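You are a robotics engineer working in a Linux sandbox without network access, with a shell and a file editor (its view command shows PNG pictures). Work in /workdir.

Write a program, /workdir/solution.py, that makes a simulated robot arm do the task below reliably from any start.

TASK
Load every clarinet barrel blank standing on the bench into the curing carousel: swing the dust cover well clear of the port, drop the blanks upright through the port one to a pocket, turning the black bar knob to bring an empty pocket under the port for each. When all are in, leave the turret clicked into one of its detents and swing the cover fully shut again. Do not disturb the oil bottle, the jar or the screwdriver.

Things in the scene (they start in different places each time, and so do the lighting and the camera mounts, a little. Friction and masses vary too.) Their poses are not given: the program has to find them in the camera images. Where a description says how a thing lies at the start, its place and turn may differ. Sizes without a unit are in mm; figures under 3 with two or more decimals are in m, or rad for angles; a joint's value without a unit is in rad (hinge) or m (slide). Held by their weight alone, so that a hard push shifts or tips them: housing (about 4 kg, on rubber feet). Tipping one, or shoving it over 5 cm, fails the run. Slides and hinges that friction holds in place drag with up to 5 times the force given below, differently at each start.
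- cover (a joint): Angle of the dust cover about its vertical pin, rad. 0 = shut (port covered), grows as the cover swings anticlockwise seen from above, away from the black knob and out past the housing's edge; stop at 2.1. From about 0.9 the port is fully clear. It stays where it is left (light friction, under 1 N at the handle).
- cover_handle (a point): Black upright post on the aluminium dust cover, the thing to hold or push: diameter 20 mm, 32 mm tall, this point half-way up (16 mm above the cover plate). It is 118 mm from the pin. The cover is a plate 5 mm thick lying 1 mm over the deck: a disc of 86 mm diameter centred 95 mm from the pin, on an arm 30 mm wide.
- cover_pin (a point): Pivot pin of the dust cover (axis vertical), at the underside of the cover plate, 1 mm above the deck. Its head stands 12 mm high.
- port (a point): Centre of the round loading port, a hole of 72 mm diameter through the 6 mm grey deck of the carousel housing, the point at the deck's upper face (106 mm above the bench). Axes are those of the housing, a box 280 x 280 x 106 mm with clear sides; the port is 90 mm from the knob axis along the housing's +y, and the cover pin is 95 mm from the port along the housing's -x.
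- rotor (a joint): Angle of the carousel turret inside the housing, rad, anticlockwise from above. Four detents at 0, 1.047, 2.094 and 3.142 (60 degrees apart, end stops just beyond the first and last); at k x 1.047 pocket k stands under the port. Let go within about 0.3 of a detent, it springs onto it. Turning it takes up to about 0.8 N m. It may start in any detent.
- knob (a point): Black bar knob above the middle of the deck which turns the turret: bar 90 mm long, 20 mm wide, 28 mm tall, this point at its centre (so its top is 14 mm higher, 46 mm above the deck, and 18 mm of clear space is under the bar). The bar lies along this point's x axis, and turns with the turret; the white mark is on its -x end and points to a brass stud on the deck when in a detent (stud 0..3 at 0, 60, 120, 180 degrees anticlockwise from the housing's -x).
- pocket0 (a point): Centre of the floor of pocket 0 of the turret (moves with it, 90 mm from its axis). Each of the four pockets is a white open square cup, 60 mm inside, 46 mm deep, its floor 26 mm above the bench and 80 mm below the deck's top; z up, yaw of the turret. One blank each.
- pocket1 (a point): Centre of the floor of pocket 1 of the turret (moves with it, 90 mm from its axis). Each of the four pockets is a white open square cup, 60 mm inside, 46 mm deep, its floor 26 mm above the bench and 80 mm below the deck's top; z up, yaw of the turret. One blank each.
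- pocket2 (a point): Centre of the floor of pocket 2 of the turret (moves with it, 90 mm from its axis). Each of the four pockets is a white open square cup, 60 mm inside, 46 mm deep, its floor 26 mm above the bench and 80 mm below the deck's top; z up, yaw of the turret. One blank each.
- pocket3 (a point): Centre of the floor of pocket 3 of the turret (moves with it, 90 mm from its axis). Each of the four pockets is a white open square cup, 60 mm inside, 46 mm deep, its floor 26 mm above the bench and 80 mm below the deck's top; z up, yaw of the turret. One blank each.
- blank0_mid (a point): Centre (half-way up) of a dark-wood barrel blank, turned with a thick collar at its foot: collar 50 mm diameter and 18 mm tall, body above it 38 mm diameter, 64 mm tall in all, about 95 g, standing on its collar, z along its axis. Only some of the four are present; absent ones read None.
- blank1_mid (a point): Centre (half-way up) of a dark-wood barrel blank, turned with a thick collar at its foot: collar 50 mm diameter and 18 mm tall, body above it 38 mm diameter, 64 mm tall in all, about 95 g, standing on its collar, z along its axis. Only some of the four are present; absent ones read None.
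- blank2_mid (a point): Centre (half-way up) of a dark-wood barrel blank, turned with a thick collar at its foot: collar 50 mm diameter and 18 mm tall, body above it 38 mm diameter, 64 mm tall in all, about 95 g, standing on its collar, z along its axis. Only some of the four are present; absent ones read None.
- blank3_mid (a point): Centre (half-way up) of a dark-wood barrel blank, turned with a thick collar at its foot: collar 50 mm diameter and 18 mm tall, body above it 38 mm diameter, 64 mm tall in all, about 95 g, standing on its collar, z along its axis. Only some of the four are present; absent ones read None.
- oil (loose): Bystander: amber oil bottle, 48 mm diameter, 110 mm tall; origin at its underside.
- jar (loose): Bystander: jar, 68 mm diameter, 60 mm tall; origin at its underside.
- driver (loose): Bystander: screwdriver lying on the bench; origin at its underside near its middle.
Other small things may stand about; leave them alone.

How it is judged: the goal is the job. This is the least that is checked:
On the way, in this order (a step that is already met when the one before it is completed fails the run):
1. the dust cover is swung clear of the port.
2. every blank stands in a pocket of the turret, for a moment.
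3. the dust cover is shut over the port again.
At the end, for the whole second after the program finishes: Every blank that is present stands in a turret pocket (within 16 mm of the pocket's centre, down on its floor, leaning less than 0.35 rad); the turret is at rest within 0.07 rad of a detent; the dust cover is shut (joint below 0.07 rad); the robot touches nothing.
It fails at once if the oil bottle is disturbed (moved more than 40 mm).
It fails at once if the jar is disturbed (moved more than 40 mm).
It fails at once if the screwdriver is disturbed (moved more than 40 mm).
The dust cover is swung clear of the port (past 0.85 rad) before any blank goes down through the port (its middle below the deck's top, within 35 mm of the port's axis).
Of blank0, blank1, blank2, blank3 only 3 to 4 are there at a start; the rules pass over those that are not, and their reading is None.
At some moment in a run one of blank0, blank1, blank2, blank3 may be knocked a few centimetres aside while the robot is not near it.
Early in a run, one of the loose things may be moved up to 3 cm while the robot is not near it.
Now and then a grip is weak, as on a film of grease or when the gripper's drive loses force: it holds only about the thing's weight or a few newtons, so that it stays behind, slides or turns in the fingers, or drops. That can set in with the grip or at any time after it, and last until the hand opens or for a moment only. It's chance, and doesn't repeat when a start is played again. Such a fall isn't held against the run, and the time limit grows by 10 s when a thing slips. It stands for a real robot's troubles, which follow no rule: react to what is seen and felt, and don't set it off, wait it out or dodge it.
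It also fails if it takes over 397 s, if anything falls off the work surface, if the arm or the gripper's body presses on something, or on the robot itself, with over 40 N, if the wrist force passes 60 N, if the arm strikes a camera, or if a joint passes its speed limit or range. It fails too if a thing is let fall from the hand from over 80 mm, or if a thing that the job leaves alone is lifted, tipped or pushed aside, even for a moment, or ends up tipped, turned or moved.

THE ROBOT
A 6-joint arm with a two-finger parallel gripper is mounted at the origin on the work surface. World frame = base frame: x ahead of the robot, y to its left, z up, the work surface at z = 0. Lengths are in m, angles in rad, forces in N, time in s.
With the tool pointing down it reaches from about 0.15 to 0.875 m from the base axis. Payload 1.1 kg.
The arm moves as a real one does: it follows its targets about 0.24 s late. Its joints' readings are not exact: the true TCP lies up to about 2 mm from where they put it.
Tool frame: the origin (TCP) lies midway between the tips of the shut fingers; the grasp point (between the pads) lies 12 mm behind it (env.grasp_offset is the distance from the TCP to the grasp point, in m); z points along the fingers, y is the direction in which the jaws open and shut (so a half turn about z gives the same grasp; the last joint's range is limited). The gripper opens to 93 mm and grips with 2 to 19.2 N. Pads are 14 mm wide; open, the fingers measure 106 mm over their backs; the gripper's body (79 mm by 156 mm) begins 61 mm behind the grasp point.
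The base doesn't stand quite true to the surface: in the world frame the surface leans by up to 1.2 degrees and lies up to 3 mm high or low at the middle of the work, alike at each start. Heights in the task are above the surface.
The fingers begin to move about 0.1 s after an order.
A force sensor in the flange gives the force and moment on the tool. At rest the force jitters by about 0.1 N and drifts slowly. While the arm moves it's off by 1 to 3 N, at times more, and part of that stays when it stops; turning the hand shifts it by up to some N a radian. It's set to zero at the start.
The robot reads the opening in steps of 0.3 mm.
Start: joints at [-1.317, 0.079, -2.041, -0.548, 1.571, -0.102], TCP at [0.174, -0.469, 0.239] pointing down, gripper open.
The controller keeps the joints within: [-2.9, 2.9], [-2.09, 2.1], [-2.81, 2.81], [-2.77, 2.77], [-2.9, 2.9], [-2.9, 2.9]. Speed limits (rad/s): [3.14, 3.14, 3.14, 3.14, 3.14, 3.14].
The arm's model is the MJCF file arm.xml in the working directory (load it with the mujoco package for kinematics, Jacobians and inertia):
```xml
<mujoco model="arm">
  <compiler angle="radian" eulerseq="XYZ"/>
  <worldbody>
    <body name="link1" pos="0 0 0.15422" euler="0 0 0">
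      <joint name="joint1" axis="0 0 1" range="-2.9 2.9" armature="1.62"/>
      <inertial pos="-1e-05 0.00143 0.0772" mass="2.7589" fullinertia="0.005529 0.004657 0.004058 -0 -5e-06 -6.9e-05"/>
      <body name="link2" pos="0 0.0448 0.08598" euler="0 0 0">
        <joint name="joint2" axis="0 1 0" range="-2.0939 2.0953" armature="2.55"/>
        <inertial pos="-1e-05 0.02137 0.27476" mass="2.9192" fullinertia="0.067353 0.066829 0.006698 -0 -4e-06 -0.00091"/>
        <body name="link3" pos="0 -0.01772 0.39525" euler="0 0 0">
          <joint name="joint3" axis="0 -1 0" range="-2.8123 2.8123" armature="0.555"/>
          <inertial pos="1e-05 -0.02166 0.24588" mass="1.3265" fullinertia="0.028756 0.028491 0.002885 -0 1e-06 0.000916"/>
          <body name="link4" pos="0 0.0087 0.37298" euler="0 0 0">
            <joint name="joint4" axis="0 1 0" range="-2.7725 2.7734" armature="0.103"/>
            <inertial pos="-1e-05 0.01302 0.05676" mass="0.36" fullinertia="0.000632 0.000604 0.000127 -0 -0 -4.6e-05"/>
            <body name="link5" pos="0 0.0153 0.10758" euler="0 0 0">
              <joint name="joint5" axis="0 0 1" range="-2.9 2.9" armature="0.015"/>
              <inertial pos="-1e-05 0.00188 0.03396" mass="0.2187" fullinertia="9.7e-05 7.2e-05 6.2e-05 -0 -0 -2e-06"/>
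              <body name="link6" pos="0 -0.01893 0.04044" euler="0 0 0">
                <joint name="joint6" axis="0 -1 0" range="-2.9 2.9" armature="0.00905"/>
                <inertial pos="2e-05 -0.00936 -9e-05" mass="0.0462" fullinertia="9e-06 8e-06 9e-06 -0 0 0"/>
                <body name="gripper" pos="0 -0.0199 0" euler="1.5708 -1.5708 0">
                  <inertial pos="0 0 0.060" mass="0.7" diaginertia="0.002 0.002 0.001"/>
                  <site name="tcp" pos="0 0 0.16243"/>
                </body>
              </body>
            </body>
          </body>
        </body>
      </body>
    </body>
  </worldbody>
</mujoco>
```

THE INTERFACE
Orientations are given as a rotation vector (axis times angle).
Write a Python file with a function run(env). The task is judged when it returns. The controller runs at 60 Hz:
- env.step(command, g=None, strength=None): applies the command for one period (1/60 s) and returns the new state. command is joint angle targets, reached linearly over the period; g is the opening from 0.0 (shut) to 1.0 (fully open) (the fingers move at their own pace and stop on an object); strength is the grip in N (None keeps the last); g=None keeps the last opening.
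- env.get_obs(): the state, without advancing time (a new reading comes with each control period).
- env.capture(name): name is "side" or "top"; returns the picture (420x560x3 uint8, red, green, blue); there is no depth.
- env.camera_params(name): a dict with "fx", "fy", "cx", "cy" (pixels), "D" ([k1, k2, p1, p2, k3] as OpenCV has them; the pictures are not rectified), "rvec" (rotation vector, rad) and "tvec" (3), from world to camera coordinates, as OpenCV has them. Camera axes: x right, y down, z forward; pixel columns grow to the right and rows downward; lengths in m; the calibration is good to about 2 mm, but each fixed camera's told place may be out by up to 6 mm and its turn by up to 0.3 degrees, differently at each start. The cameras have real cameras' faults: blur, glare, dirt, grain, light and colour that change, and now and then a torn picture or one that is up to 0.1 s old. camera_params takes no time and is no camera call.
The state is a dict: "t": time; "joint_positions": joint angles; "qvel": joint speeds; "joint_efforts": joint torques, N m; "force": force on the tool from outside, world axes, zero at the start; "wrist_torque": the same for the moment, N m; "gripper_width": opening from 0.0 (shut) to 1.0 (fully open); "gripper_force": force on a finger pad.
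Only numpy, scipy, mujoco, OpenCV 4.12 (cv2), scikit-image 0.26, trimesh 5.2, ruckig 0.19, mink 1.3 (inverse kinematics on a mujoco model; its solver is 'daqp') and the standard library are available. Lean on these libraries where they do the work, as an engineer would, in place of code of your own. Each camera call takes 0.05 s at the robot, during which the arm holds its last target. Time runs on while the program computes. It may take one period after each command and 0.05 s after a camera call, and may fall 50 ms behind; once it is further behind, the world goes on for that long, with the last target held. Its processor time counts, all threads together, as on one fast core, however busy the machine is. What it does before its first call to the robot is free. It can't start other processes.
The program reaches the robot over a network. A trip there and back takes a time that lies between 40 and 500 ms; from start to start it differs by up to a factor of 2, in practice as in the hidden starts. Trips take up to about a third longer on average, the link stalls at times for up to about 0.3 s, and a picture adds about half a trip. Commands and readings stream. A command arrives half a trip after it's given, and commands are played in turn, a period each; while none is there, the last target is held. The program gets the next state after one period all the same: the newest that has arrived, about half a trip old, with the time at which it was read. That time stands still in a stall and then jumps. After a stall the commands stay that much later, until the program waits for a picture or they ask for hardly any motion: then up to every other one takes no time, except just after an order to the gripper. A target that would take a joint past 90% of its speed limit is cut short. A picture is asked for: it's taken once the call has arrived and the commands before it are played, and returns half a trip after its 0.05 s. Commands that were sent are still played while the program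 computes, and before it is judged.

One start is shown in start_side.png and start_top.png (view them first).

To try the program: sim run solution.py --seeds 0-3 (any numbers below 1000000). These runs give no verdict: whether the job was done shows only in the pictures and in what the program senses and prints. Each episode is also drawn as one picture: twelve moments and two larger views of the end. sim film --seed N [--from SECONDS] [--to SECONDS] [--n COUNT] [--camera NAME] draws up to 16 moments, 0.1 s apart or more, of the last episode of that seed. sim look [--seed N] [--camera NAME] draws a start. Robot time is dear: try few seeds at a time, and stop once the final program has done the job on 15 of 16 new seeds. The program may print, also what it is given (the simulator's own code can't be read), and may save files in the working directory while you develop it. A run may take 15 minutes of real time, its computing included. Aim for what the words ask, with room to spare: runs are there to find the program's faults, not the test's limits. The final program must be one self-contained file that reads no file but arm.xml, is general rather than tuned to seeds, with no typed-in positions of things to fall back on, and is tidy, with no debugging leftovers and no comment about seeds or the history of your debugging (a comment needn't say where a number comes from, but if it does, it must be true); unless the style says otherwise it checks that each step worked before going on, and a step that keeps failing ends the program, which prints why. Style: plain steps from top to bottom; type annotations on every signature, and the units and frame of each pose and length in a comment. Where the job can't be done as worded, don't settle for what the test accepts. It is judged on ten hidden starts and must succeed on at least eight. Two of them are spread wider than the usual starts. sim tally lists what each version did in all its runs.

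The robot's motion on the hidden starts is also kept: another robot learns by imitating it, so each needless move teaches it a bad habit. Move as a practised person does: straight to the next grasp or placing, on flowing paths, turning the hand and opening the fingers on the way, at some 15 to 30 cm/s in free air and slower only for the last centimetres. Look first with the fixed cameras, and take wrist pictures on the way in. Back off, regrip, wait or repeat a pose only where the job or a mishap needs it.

View /workdir/start_side.png

View /workdir/start_top.png

```bash
cd /workdir; ls -la; cat arm.xml | head -5; sim --help; nproc; which python python3
```

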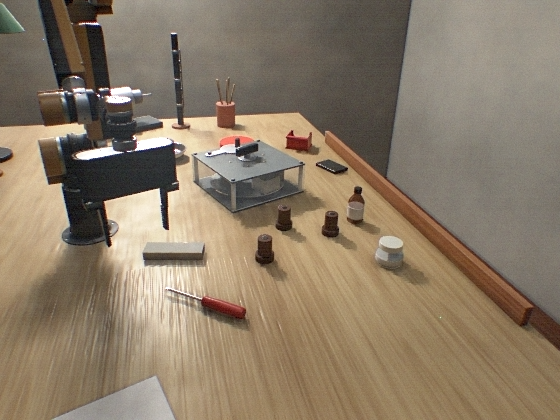

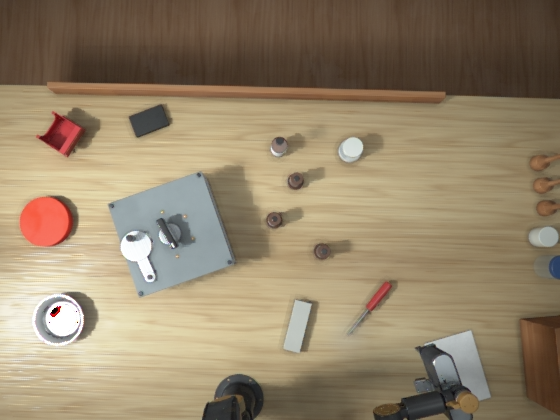

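```text
total 640
drwxr-xr-x  3 agent agent   4096 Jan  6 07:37 .
drwxr-xr-x 23 root  root    4096 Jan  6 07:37 ..
-rw-r--r--  1 agent agent   2072 Jan  1  1970 arm.xml
drwxr-xr-x  2 agent agent   4096 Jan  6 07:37 pics
-rw-r--r--  1 agent agent 388133 Jan  1  1970 start_side.png
-rw-r--r--  1 agent agent 248737 Jan  1  1970 start_top.png
<mujoco model="arm">
  <compiler angle="radian" eulerseq="XYZ"/>
  <worldbody>
    <body name="link1" pos="0 0 0.15422" euler="0 0 0">
      <joint name="joint1" axis="0 0 1" range="-2.9 2.9" armature="1.62"/>
usage: sim [-h] {run,look,film,tally} ...

positional arguments:
  {run,look,film,tally}

options:
  -h, --help            show this help message and exit
4
/bin/python
/bin/python3
```

```bash
cd /workdir; sim run --help; sim look --help; sim film --help; sim tally; ls pics; python -c "
import cv2
a=cv2.imread('start_top.png')[130:310,90:350]
b=cv2.imread('start_side.png')[110:290,170:430]
import numpy as np
cv2.imwrite('/tmp/z.png',np.vstack([cv2.resize(x,None,fx=4,fy=4,interpolation=cv2.INTER_CUBIC) for x in (a,b)]))"
```

View /tmp/z.png

```text
usage: sim run [-h] [--seeds SEEDS] [--film] program

positional arguments:
  program

options:
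  -h, --help     show this help message and exit
  --seeds SEEDS
  --film
usage: sim look [-h] [--seed SEED] [--camera CAMERA]

options:
  -h, --help       show this help message and exit
  --seed SEED
  --camera CAMERA
usage: sim film [-h] [--seed SEED] [--from START] [--to STOP] [--n N]
                [--camera CAMERA]

options:
  -h, --help       show this help message and exit
  --seed SEED
  --from START
  --to STOP
  --n N
  --camera CAMERA
no runs yet
```

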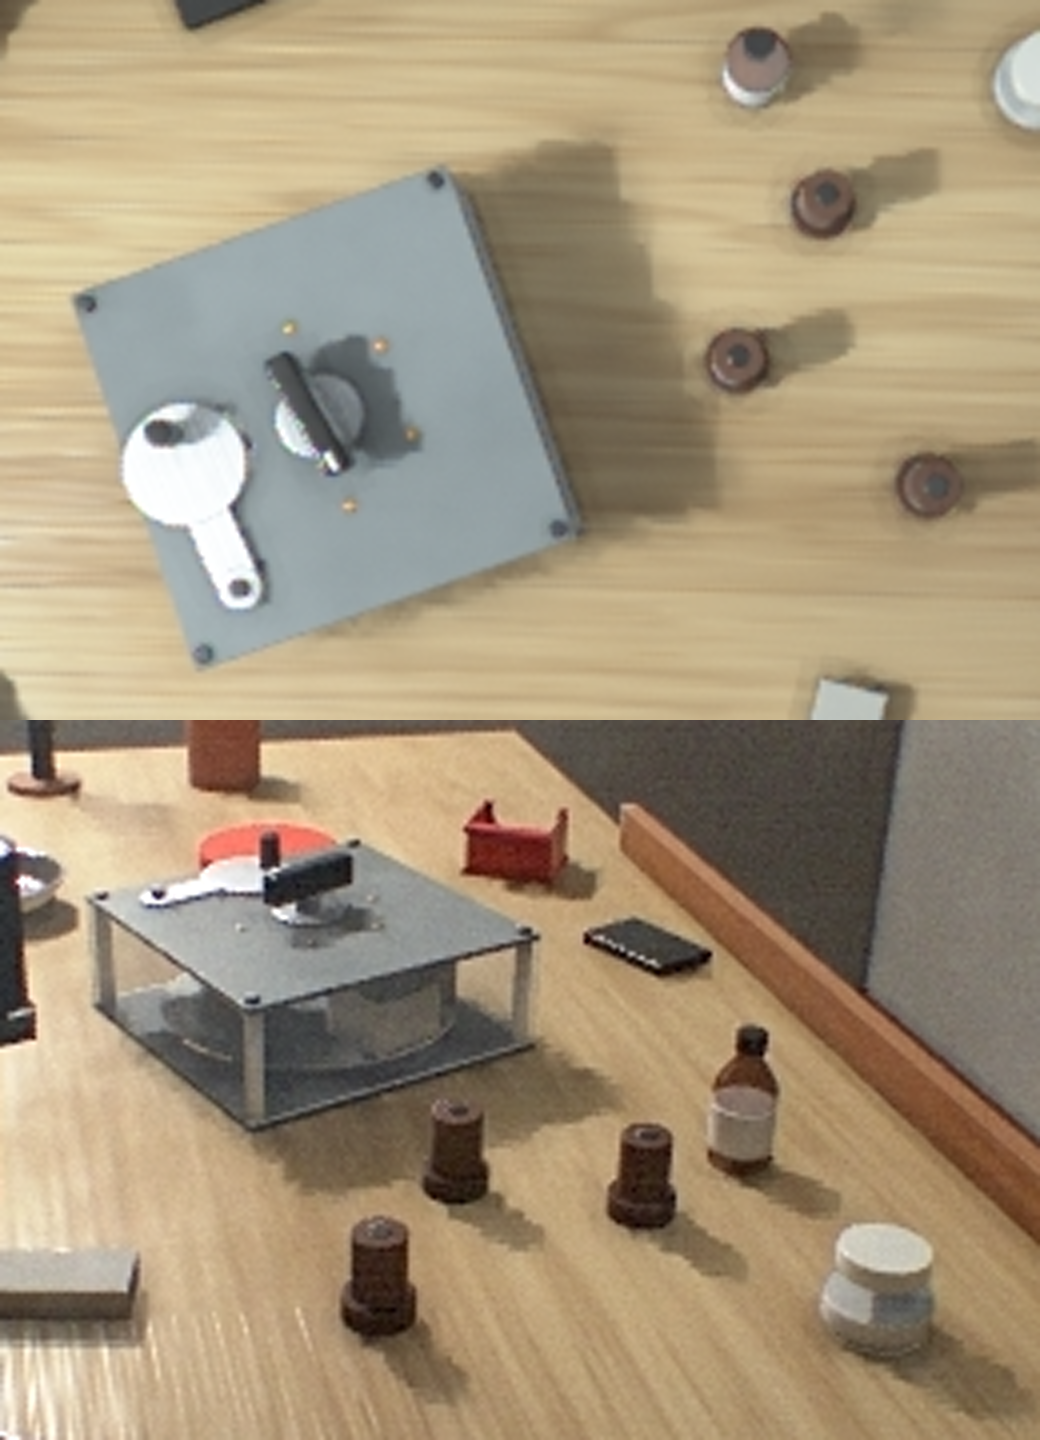

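```bash
cd /workdir; time sim look --seed 1; sim look --seed 2 --camera top; ls pics; python -c "
import cv2,glob
for f in glob.glob('pics/*'): print(f,cv2.imread(f).shape)"
```

```text
picture: /workdir/pics/look_1.png
picture: /workdir/pics/look_2.png
look_1.png
look_2.png
pics/look_1.png (420, 560, 3)
pics/look_2.png (420, 560, 3)

real	0m1.782s
user	0m0.019s
sys	0m0.005s
```

```bash
cd /workdir; mkdir -p looks; for s in $(seq 0 59); do for c in top side; do sim look --seed $s --camera $c >/dev/null; mv pics/look_$s.png looks/${c}_$s.png; done; done; python -c "
import cv2,numpy as np
for c in ('top','side'):
  im=[cv2.imread(f'looks/{c}_{s}.png') for s in range(12)]
  cv2.imwrite(f'/tmp/{c}.png',np.vstack([np.hstack(im[i*3:i*3+3]) for i in range(4)]))"
```

View /tmp/top.png

View /tmp/side.png

```text
mv: cannot stat 'pics/look_0.png': No such file or directory
mv: cannot stat 'pics/look_0.png': No such file or directory
mv: cannot stat 'pics/look_1.png': No such file or directory
mv: cannot stat 'pics/look_2.png': No such file or directory
mv: cannot stat 'pics/look_3.png': No such file or directory
mv: cannot stat 'pics/look_4.png': No such file or directory
mv: cannot stat 'pics/look_5.png': No such file or directory
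mv: cannot stat 'pics/look_6.png': No such file or directory
mv: cannot stat 'pics/look_7.png': No such file or directory
mv: cannot stat 'pics/look_8.png': No such file or directory
mv: cannot stat 'pics/look_9.png': No such file or directory
mv: cannot stat 'pics/look_10.png': No such file or directory
mv: cannot stat 'pics/look_11.png': No such file or directory
mv: cannot stat 'pics/look_12.png': No such file or directory
mv: cannot stat 'pics/look_13.png': No such file or directory
mv: cannot stat 'pics/look_14.png': No such file or directory
mv: cannot stat 'pics/look_15.png': No such file or directory
mv: cannot stat 'pics/look_16.png': No such file or directory
mv: cannot stat 'pics/look_17.png': No such file or directory
mv: cannot stat 'pics/look_18.png': No such file or directory
mv: cannot stat 'pics/look_19.png': No such file or directory
mv: cannot stat 'pics/look_20.png': No such file or directory
mv: cannot stat 'pics/look_21.png': No such file or directory
mv: cannot stat 'pics/look_22.png': No such file or directory
mv: cannot stat 'pics/look_23.png': No such file or directory
mv: cannot stat 'pics/look_24.png': No such file or directory
mv: cannot stat 'pics/look_25.png': No such file or directory
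mv: cannot stat 'pics/look_26.png': No such file or directory
mv: cannot stat 'pics/look_27.png': No such file or directory
mv: cannot stat 'pics/look_28.png': No such file or directory
mv: cannot stat 'pics/look_29.png': No such file or directory
mv: cannot stat 'pics/look_30.png': No such file or directory
mv: cannot stat 'pics/look_31.png': No such file or directory
mv: cannot stat 'pics/look_32.png': No such file or directory
mv: cannot stat 'pics/look_33.png': No such file or directory
mv: cannot stat 'pics/look_34.png': No such file or directory
mv: cannot stat 'pics/look_35.png': No such file or directory
mv: cannot stat 'pics/look_36.png': No such file or directory
mv: cannot stat 'pics/look_37.png': No such file or directory
mv: cannot stat 'pics/look_38.png': No such file or directory
mv: cannot stat 'pics/look_39.png': No such file or directory
mv: cannot stat 'pics/look_40.png': No such file or directory
mv: cannot stat 'pics/look_41.png': No such file or directory
mv: cannot stat 'pics/look_42.png': No such file or directory
mv: cannot stat 'pics/look_43.png': No such file or directory
mv: cannot stat 'pics/look_44.png': No such file or directory
mv: cannot stat 'pics/look_45.png': No such file or directory
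mv: cannot stat 'pics/look_46.png': No such file or directory
mv: cannot stat 'pics/look_47.png': No such file or directory
mv: cannot stat 'pics/look_48.png': No such file or directory
mv: cannot stat 'pics/look_49.png': No such file or directory
mv: cannot stat 'pics/look_50.png': No such file or directory
mv: cannot stat 'pics/look_51.png': No such file or directory
mv: cannot stat 'pics/look_52.png': No such file or directory
mv: cannot stat 'pics/look_53.png': No such file or directory
mv: cannot stat 'pics/look_54.png': No such file or directory
mv: cannot stat 'pics/look_55.png': No such file or directory
mv: cannot stat 'pics/look_56.png': No such file or directory
mv: cannot stat 'pics/look_57.png': No such file or directory
mv: cannot stat 'pics/look_58.png': No such file or directory
mv: cannot stat 'pics/look_59.png': No such file or directory
[ WARN:0@0.006] global loadsave.cpp:275 findDecoder imread_('looks/top_0.png'): can't open/read file: check file path/integrity
Traceback (most recent call last):
  File "<string>", line 5, in <module>
    cv2.imwrite(f'/tmp/{c}.png',np.vstack([np.hstack(im[i*3:i*3+3]) for i in range(4)]))
                                           ~~~~~~~~~^^^^^^^^^^^^^^^
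ValueError: all the input arrays must have same number of dimensions, but the array at index 0 has 1 dimension(s) and the array at index 1 has 3 dimension(s)
```

```text
The path /tmp/top.png does not exist. Please provide a valid path.
```

```text
The path /tmp/side.png does not exist. Please provide a valid path.
```

```bash
cd /workdir; ls pics | head -20; ls pics | wc -l; ls looks | head -5; ls looks | wc -l; sim look --seed 3 --camera side; sim look --seed 3 --camera top
```

```text
look_100.png
look_101.png
look_102.png
look_103.png
look_104.png
look_105.png
look_106.png
look_107.png
look_108.png
look_109.png
look_110.png
look_111.png
look_112.png
look_113.png
look_114.png
look_115.png
look_116.png
look_117.png
look_118.png
look_119.png
63
top_1.png
top_10.png
top_11.png
top_12.png
top_13.png
59
picture: /workdir/pics/look_123.png
picture: /workdir/pics/look_124.png
```

```bash
cd /workdir; for s in $(seq 1 59); do mv looks/top_$s.png pics/look_$s.png; done; for s in $(seq 0 59); do mv pics/look_$((3+2*s)).png looks/top_$s.png; mv pics/look_$((4+2*s)).png looks/side_$s.png; done; python -c "
import cv2,numpy as np
for c in ('top','side'):
  im=[cv2.imread(f'looks/{c}_{s}.png') for s in range(12)]
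  cv2.imwrite(f'/tmp/{c}.png',np.vstack([np.hstack(im[i*3:i*3+3]) for i in range(4)]))"
```

View /tmp/top.png

View /tmp/side.png

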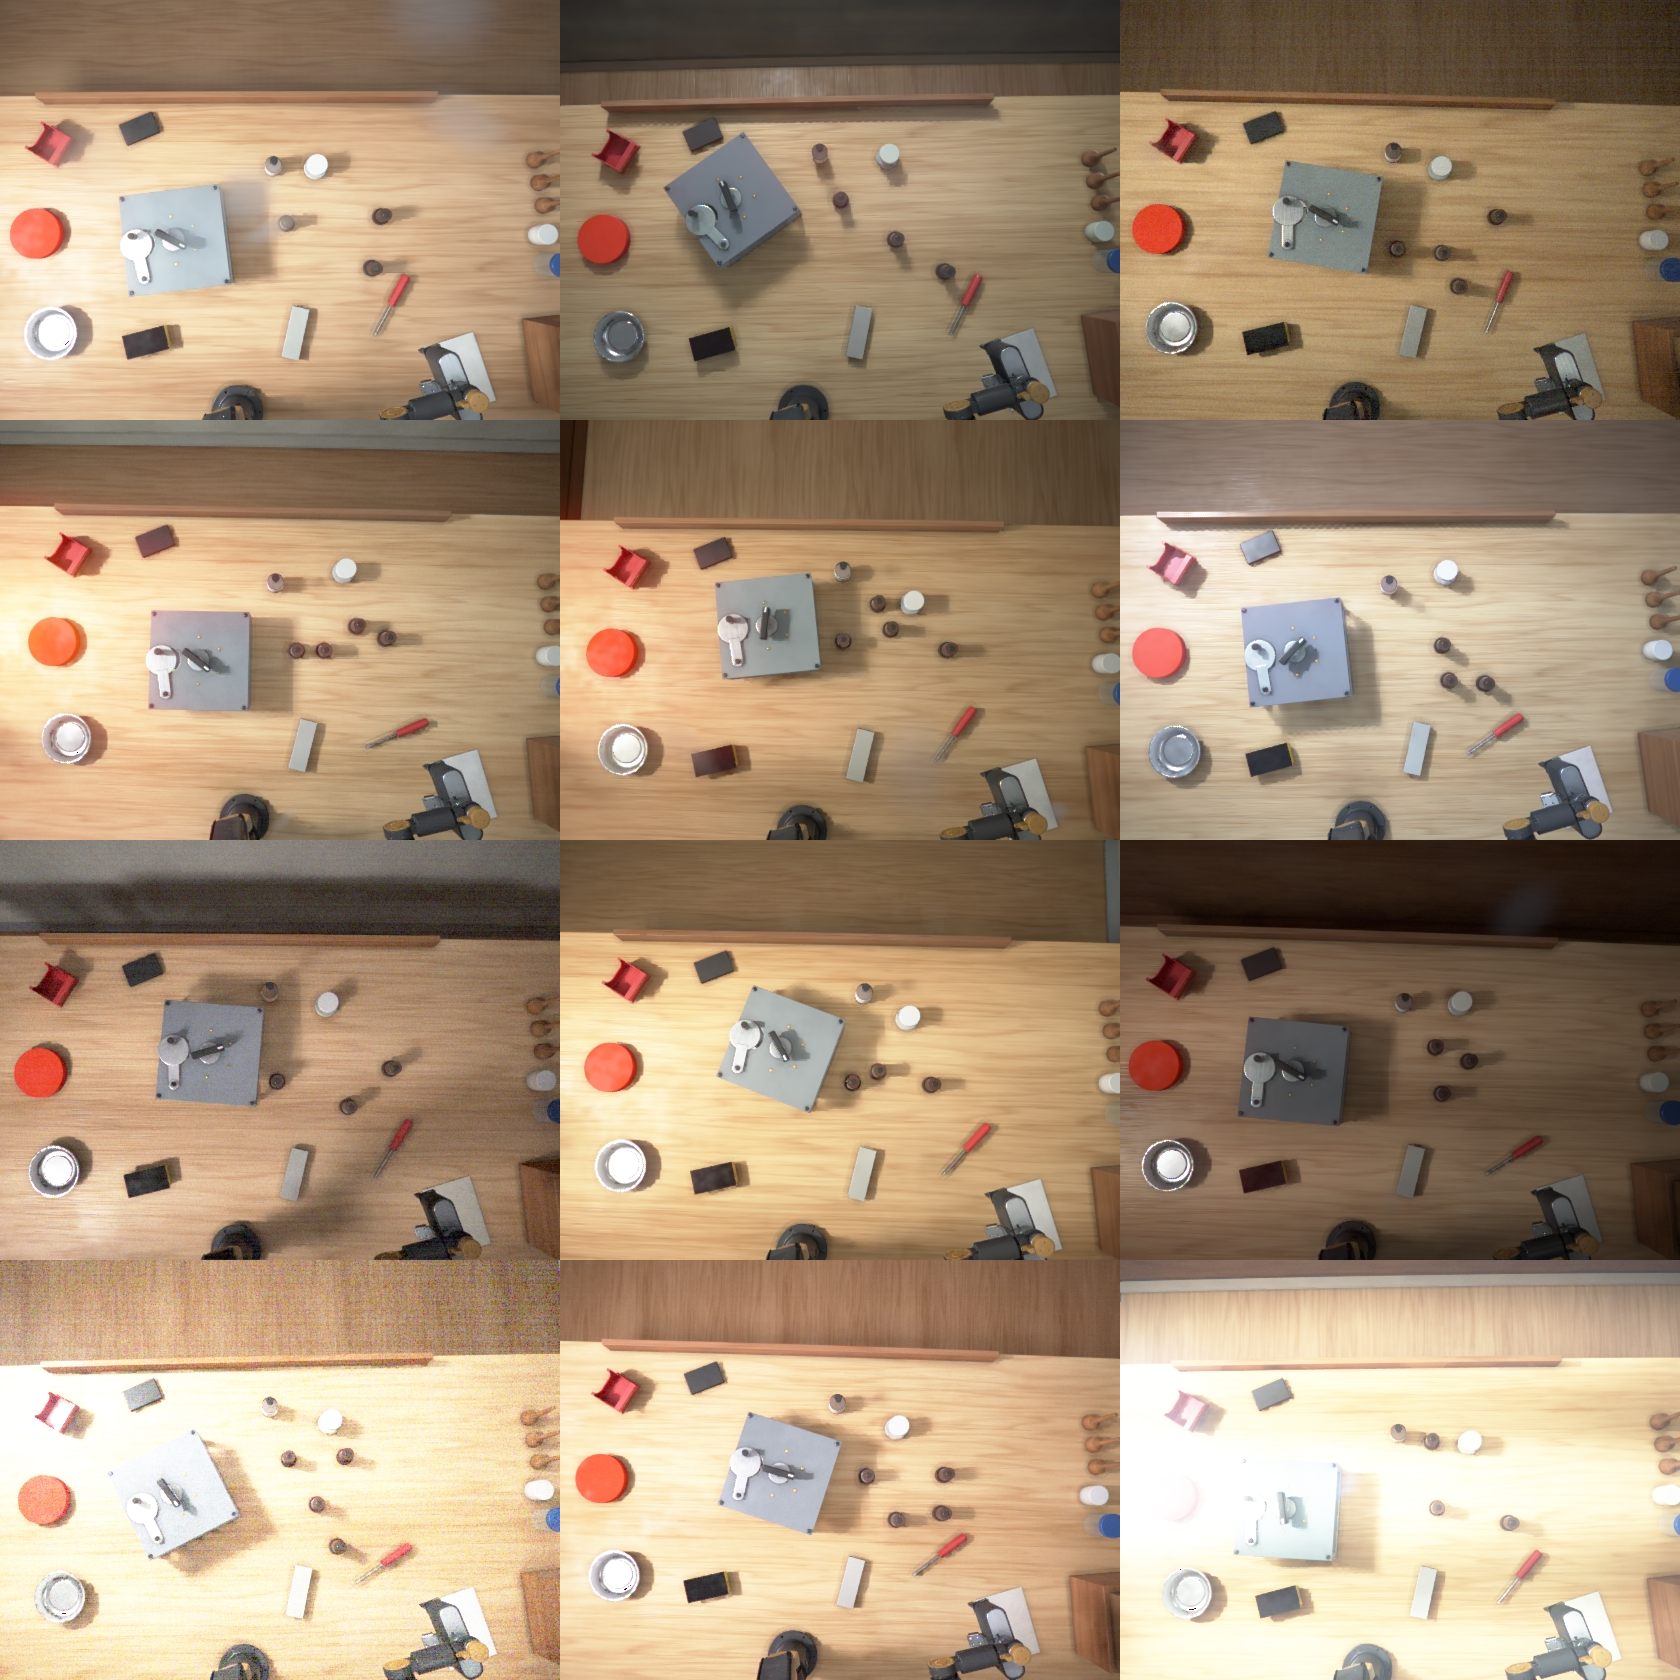

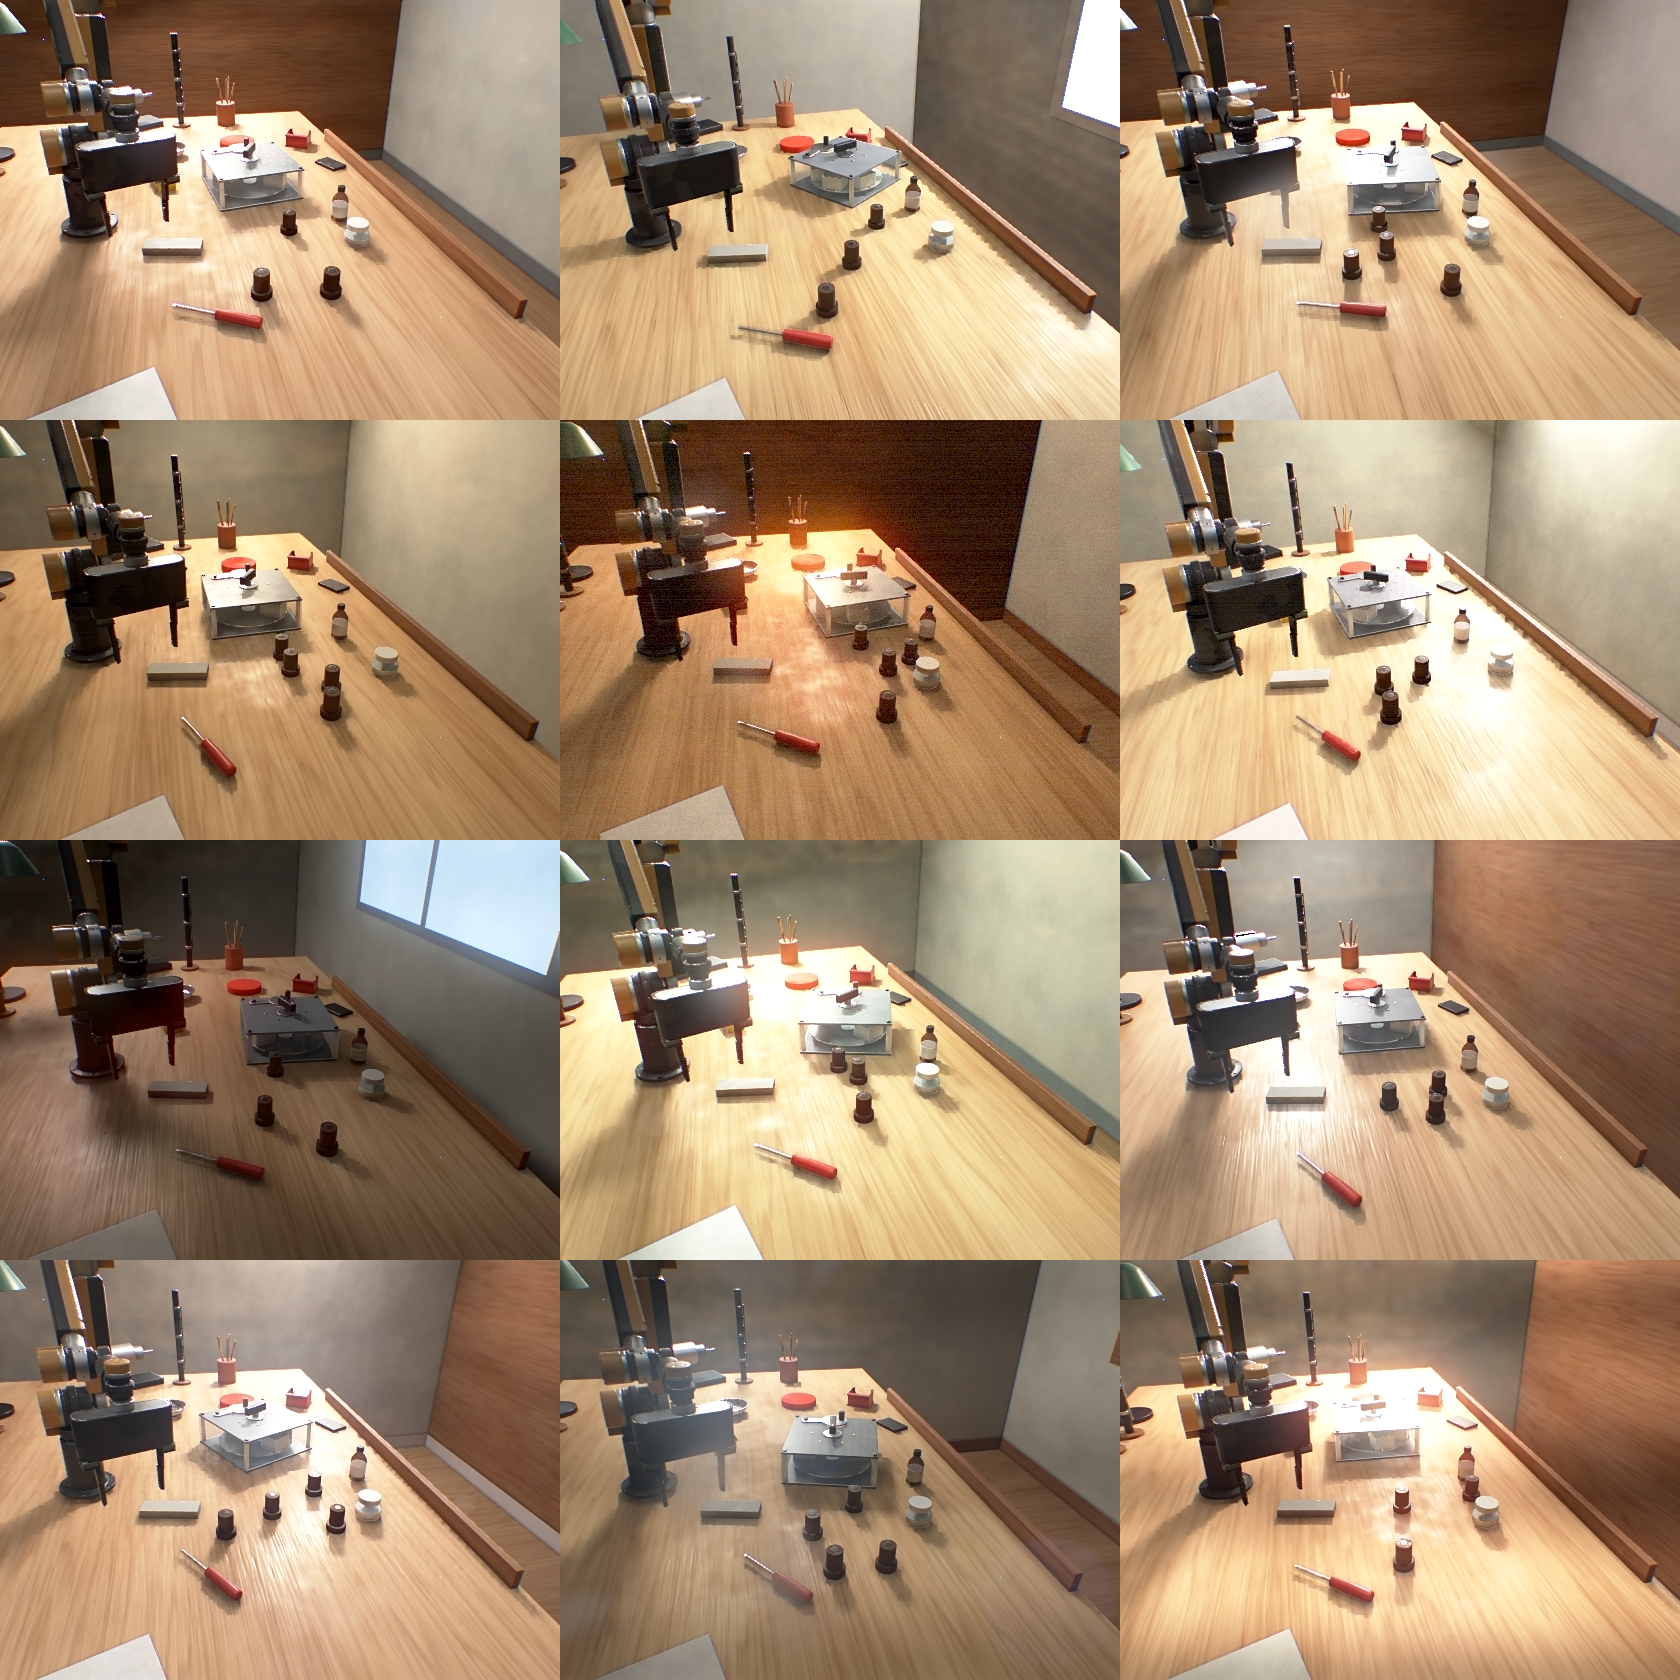

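```bash
cd /workdir; mkdir -p data dev; cat > dev/grab.py <<'E'
import numpy as np, pickle, time, os
def run(env):
    o=env.get_obs(); print({k:np.round(v,4) for k,v in o.items()}, env.grasp_offset, [a for a in dir(env) if not a.startswith('_')])
    d={'obs':o,'cam':{c:env.camera_params(c) for c in('top','side')},'img':{'top':[],'side':[]},'t':[]}
    for i in range(3):
        for c in ('top','side'):
            d['img'][c].append(env.capture(c)); d['t'].append(env.get_obs()['t'])
    print(d['cam'],d['t'])
    tag='%08x'%(abs(hash(tuple(np.round(d['cam']['top']['tvec'],6))))%2**32)
    print('tag',tag)
    pickle.dump(d,open('/workdir/data/grab_%s.pkl'%tag,'wb'))
E
time sim run dev/grab.py --seeds 0-2; ls data pics
```

```text
seed 0: ran (3.24 s)
  peaks (forces smoothed over 0.04 s; joint_speed as a share of its limit): {'wrist_N': 0.03, 'joint_speed': 0.0}
  printed:
    {'t': np.float64(0.0), 'joint_positions': array([-1.3173,  0.0793, -2.0405, -0.5476,  1.5708, -0.1023]), 'qvel': array([ 0.0007, -0.0004, -0.002 , -0.0011, -0.0015, -0.0004]), 'joint_efforts': array([-1.4550e-01, -9.9280e+00,  9.5152e+00, -1.6770e+00, -1.2600e-02,
            6.7000e-03]), 'force': array([0., 0., 0.]), 'wrist_torque': array([-0.0001, -0.0008,  0.0005]), 'gripper_force': np.float64(0.0), 'gripper_width': np.float64(1.0011)} 0.0115 ['IKError', 'camera_params', 'capture', 'get_obs', 'grasp_offset', 'step']
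    {'top': {'fx': 412.7375, 'fy': 412.7375, 'cx': 267.425, 'cy': 230.41249999999997, 'D': array([-0.0166,  0.    ,  0.    ,  0.    ,  0.    ]), 'rvec': array([ 2.17032715, -2.18629098,  0.09526716]), 'tvec': array([-0.08517368,  0.52955821,  1.19803798])}, 'side': {'fx': 429.48499999999996, 'fy': 429.48499999999996, 'cx': 276.805, 'cy': 189.98749999999998, 'D': array([0., 0., 0., 0., 0.]), 'rvec': array([ 2.00165142, -0.23177944,  0.18252657]), 'tvec': array([-0.53237594,  0.09871404,  1.2281464 ])}} [0.2167, 0.5667, 0.875, 1.175, 1.5417, 1.8417]
    tag 2e701d36
seed 1: ran (4.47 s)
  peaks (forces smoothed over 0.04 s; joint_speed as a share of its limit): {'wrist_N': 0.03, 'joint_speed': 0.0}
  printed:
    {'t': np.float64(0.0), 'joint_positions': array([-1.3173,  0.0793, -2.0405, -0.5476,  1.5708, -0.1023]), 'qvel': array([-0.0005,  0.0006, -0.0017, -0.0004,  0.002 ,  0.0012]), 'joint_efforts': array([-1.4180e-01, -9.9504e+00,  9.5237e+00, -1.6745e+00,  6.3000e-03,
            1.5800e-02]), 'force': array([0., 0., 0.]), 'wrist_torque': array([0.0093, 0.0062, 0.0035]), 'gripper_force': np.float64(0.0), 'gripper_width': np.float64(1.0011)} 0.0115 ['IKError', 'camera_params', 'capture', 'get_obs', 'grasp_offset', 'step']
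    {'top': {'fx': 412.7375, 'fy': 412.7375, 'cx': 267.425, 'cy': 230.41249999999997, 'D': array([-0.0166,  0.    ,  0.    ,  0.    ,  0.    ]), 'rvec': array([ 2.14912673, -2.19310657,  0.10136935]), 'tvec': array([-0.06372498,  0.52639264,  1.2153754 ])}, 'side': {'fx': 429.48499999999996, 'fy': 429.48499999999996, 'cx': 276.805, 'cy': 189.98749999999998, 'D': array([0., 0., 0., 0., 0.]), 'rvec': array([ 2.0093777 , -0.2695749 ,  0.15726362]), 'tvec': array([-0.52325229,  0.12041095,  1.22393941])}} [0.3417, 0.9083, 1.4167, 1.9667, 2.5, 3.0083]
    tag c252ae4b
seed 2: ran (3.13 s)
  peaks (forces smoothed over 0.04 s; joint_speed as a share of its limit): {'wrist_N': 0.03, 'joint_speed': 0.0}
  printed:
    {'t': np.float64(0.0), 'joint_positions': array([-1.3173,  0.0793, -2.0405, -0.5476,  1.5708, -0.1023]), 'qvel': array([-0.0008, -0.0006,  0.001 ,  0.0004,  0.0011, -0.0018]), 'joint_efforts': array([-0.1454, -9.9655,  9.5146, -1.6774, -0.0111, -0.0125]), 'force': array([0., 0., 0.]), 'wrist_torque': array([-0.0001,  0.0014,  0.001 ]), 'gripper_force': np.float64(0.0), 'gripper_width': np.float64(1.0011)} 0.0115 ['IKError', 'camera_params', 'capture', 'get_obs', 'grasp_offset', 'step']
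    {'top': {'fx': 412.7375, 'fy': 412.7375, 'cx': 267.425, 'cy': 230.41249999999997, 'D': array([-0.0166,  0.    ,  0.    ,  0.    ,  0.    ]), 'rvec': array([ 2.20308101, -2.16962155,  0.12653116]), 'tvec': array([-0.09705635,  0.52981778,  1.22030722])}, 'side': {'fx': 429.48499999999996, 'fy': 429.48499999999996, 'cx': 276.805, 'cy': 189.98749999999998, 'D': array([0., 0., 0., 0., 0.]), 'rvec': array([ 2.03315595, -0.2481994 ,  0.19246349]), 'tvec': array([-0.5414769 ,  0.09970841,  1.22493739])}} [0.2667, 0.5667, 0.8667, 1.1417, 1.45, 1.7333]
    tag 0ca8fac4
3 run
data:
grab_0ca8fac4.pkl
grab_2e701d36.pkl
grab_c252ae4b.pkl

pics:
look_1.png
look_123.png
look_124.png
look_2.png

real	0m4.038s
user	0m0.013s
sys	0m0.009s
```

```bash
cd /workdir; mv data/grab_2e701d36.pkl data/s0.pkl; mv data/grab_c252ae4b.pkl data/s1.pkl; mv data/grab_0ca8fac4.pkl data/s2.pkl
sed -i 's/range(3)/range(2)/; /print({k/s/; print.*//; /print(d\[/d' dev/grab.py; cat dev/grab.py
sim run dev/grab.py --seeds 3-31 > /tmp/g.txt; python - <<'E'
import re,os,pickle,cv2,numpy as np
t=open('/tmp/g.txt').read()
for s,tag in re.findall(r'seed (\d+):.*?tag (\w+)',t,re.S): os.rename(f'data/grab_{tag}.pkl',f'data/s{s}.pkl')
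for s in range(32):
    d=pickle.load(open(f'data/s{s}.pkl','rb')); o=[]
    for c in('top','side'):
        R=cv2.Rodrigues(d['cam'][c]['rvec'])[0]; o+=[np.round(-R.T@d['cam'][c]['tvec'],3),np.round(R[2],3)]
    print(s,*o,np.round(np.diff(d['t']).mean(),2),d['cam']['top']['fx'])
E
```

```text
import numpy as np, pickle, time, os
def run(env):
    o=env.get_obs()
    d={'obs':o,'cam':{c:env.camera_params(c) for c in('top','side')},'img':{'top':[],'side':[]},'t':[]}
    for i in range(2):
        for c in ('top','side'):
            d['img'][c].append(env.capture(c)); d['t'].append(env.get_obs()['t'])
    tag='%08x'%(abs(hash(tuple(np.round(d['cam']['top']['tvec'],6))))%2**32)
    print('tag',tag)
    pickle.dump(d,open('/workdir/data/grab_%s.pkl'%tag,'wb'))
0 [ 0.424 -0.087  1.239] [ 0.086 -0.002 -0.996] [ 0.24  -1.163  0.625] [ 0.231  0.875 -0.426] 0.32 412.7375
1 [ 0.406 -0.076  1.26 ] [ 0.096  0.001 -0.995] [ 0.239 -1.149  0.64 ] [ 0.229  0.869 -0.438] 0.53 412.7375
2 [ 0.418 -0.059  1.265] [ 0.091 -0.024 -0.996] [ 0.235 -1.145  0.661] [ 0.242  0.857 -0.455] 0.29 412.7375
3 [ 0.431 -0.076  1.267] [ 0.061  0.011 -0.998] [ 0.22  -1.139  0.626] [ 0.242  0.871 -0.428] 0.33 412.7375
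4 [ 0.407 -0.089  1.263] [ 0.099  0.017 -0.995] [ 0.255 -1.176  0.655] [ 0.195  0.877 -0.44 ] 0.38 412.7375
5 [ 0.417 -0.064  1.251] [ 0.081 -0.018 -0.997] [ 0.222 -1.152  0.645] [ 0.236  0.875 -0.423] 0.42 412.7375
6 [ 0.444 -0.09   1.254] [ 0.069 -0.001 -0.998] [ 0.24  -1.163  0.639] [ 0.22   0.88  -0.421] 0.56 412.7375
7 [ 0.404 -0.086  1.244] [ 0.098  0.017 -0.995] [ 0.221 -1.167  0.645] [ 0.221  0.87  -0.44 ] 0.31 412.7375
8 [ 0.438 -0.068  1.256] [ 0.068 -0.024 -0.997] [ 0.254 -1.161  0.664] [ 0.216  0.871 -0.441] 0.52 412.7375
9 [ 0.417 -0.077  1.265] [ 0.095 -0.004 -0.995] [ 0.253 -1.147  0.648] [ 0.222  0.87  -0.439] 0.31 412.7375
10 [ 0.443 -0.086  1.271] [ 0.046 -0.005 -0.999] [ 0.256 -1.144  0.665] [ 0.22   0.868 -0.445] 0.34 412.7375
11 [ 0.413 -0.084  1.271] [ 0.089  0.014 -0.996] [ 0.246 -1.165  0.668] [ 0.199  0.873 -0.446] 0.32 412.7375
12 [ 0.426 -0.07   1.253] [ 0.081 -0.013 -0.997] [ 0.223 -1.144  0.657] [ 0.237  0.865 -0.442] 0.4 412.7375
13 [ 0.441 -0.079  1.267] [ 0.067  0.003 -0.998] [ 0.226 -1.157  0.656] [ 0.235  0.872 -0.429] 0.34 412.7375
14 [ 0.438 -0.077  1.258] [ 0.051 -0.007 -0.999] [ 0.231 -1.166  0.643] [ 0.234  0.873 -0.428] 0.48 412.7375
15 [ 0.414 -0.072  1.265] [ 0.081  0.008 -0.997] [ 0.234 -1.152  0.655] [ 0.239  0.867 -0.436] 0.45 412.7375
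16 [ 0.417 -0.099  1.262] [ 0.095  0.023 -0.995] [ 0.257 -1.174  0.631] [ 0.198  0.878 -0.436] 0.43 412.7375
17 [ 0.445 -0.064  1.251] [ 0.052  0.005 -0.999] [ 0.235 -1.171  0.629] [ 0.23   0.874 -0.429] 0.32 412.7375
18 [ 0.427 -0.093  1.263] [ 0.062  0.023 -0.998] [ 0.228 -1.153  0.659] [ 0.241  0.862 -0.445] 0.38 412.7375
19 [ 0.44  -0.084  1.259] [ 0.077 -0.003 -0.997] [ 0.238 -1.163  0.65 ] [ 0.208  0.882 -0.422] 0.33 412.7375
20 [ 0.439 -0.059  1.267] [ 0.058 -0.034 -0.998] [ 0.229 -1.173  0.636] [ 0.217  0.879 -0.425] 0.42 412.7375
21 [ 0.438 -0.06   1.25 ] [ 0.082 -0.028 -0.996] [ 0.232 -1.15   0.643] [ 0.235  0.872 -0.429] 0.36 412.7375
22 [ 0.411 -0.088  1.237] [ 0.091  0.016 -0.996] [ 0.237 -1.162  0.647] [ 0.221  0.883 -0.415] 0.45 412.7375
23 [ 0.429 -0.073  1.273] [ 0.063 -0.009 -0.998] [ 0.224 -1.167  0.655] [ 0.209  0.869 -0.449] 0.36 412.7375
24 [ 0.429 -0.056  1.253] [ 0.077  0.002 -0.997] [ 0.25  -1.155  0.637] [ 0.217  0.868 -0.447] 0.46 412.7375
25 [ 0.414 -0.091  1.268] [ 0.071  0.007 -0.997] [ 0.243 -1.163  0.662] [ 0.233  0.866 -0.442] 0.48 412.7375
26 [ 0.443 -0.064  1.27 ] [ 0.054 -0.007 -0.999] [ 0.224 -1.148  0.653] [ 0.247  0.866 -0.435] 0.45 412.7375
27 [ 0.417 -0.06   1.267] [ 0.074 -0.008 -0.997] [ 0.219 -1.165  0.627] [ 0.233  0.877 -0.421] 0.54 412.7375
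28 [ 0.438 -0.083  1.268] [ 0.078  0.018 -0.997] [ 0.218 -1.161  0.647] [ 0.229  0.869 -0.438] 0.46 412.7375
29 [ 0.443 -0.093  1.241] [ 0.068  0.026 -0.997] [ 0.244 -1.171  0.634] [ 0.222  0.879 -0.422] 0.51 412.7375
30 [ 0.42  -0.095  1.24 ] [ 0.092  0.008 -0.996] [ 0.258 -1.148  0.632] [ 0.22   0.881 -0.418] 0.39 412.7375
31 [ 0.418 -0.064  1.265] [ 0.101 -0.025 -0.995] [ 0.224 -1.167  0.665] [ 0.224  0.868 -0.442] 0.36 412.7375
```

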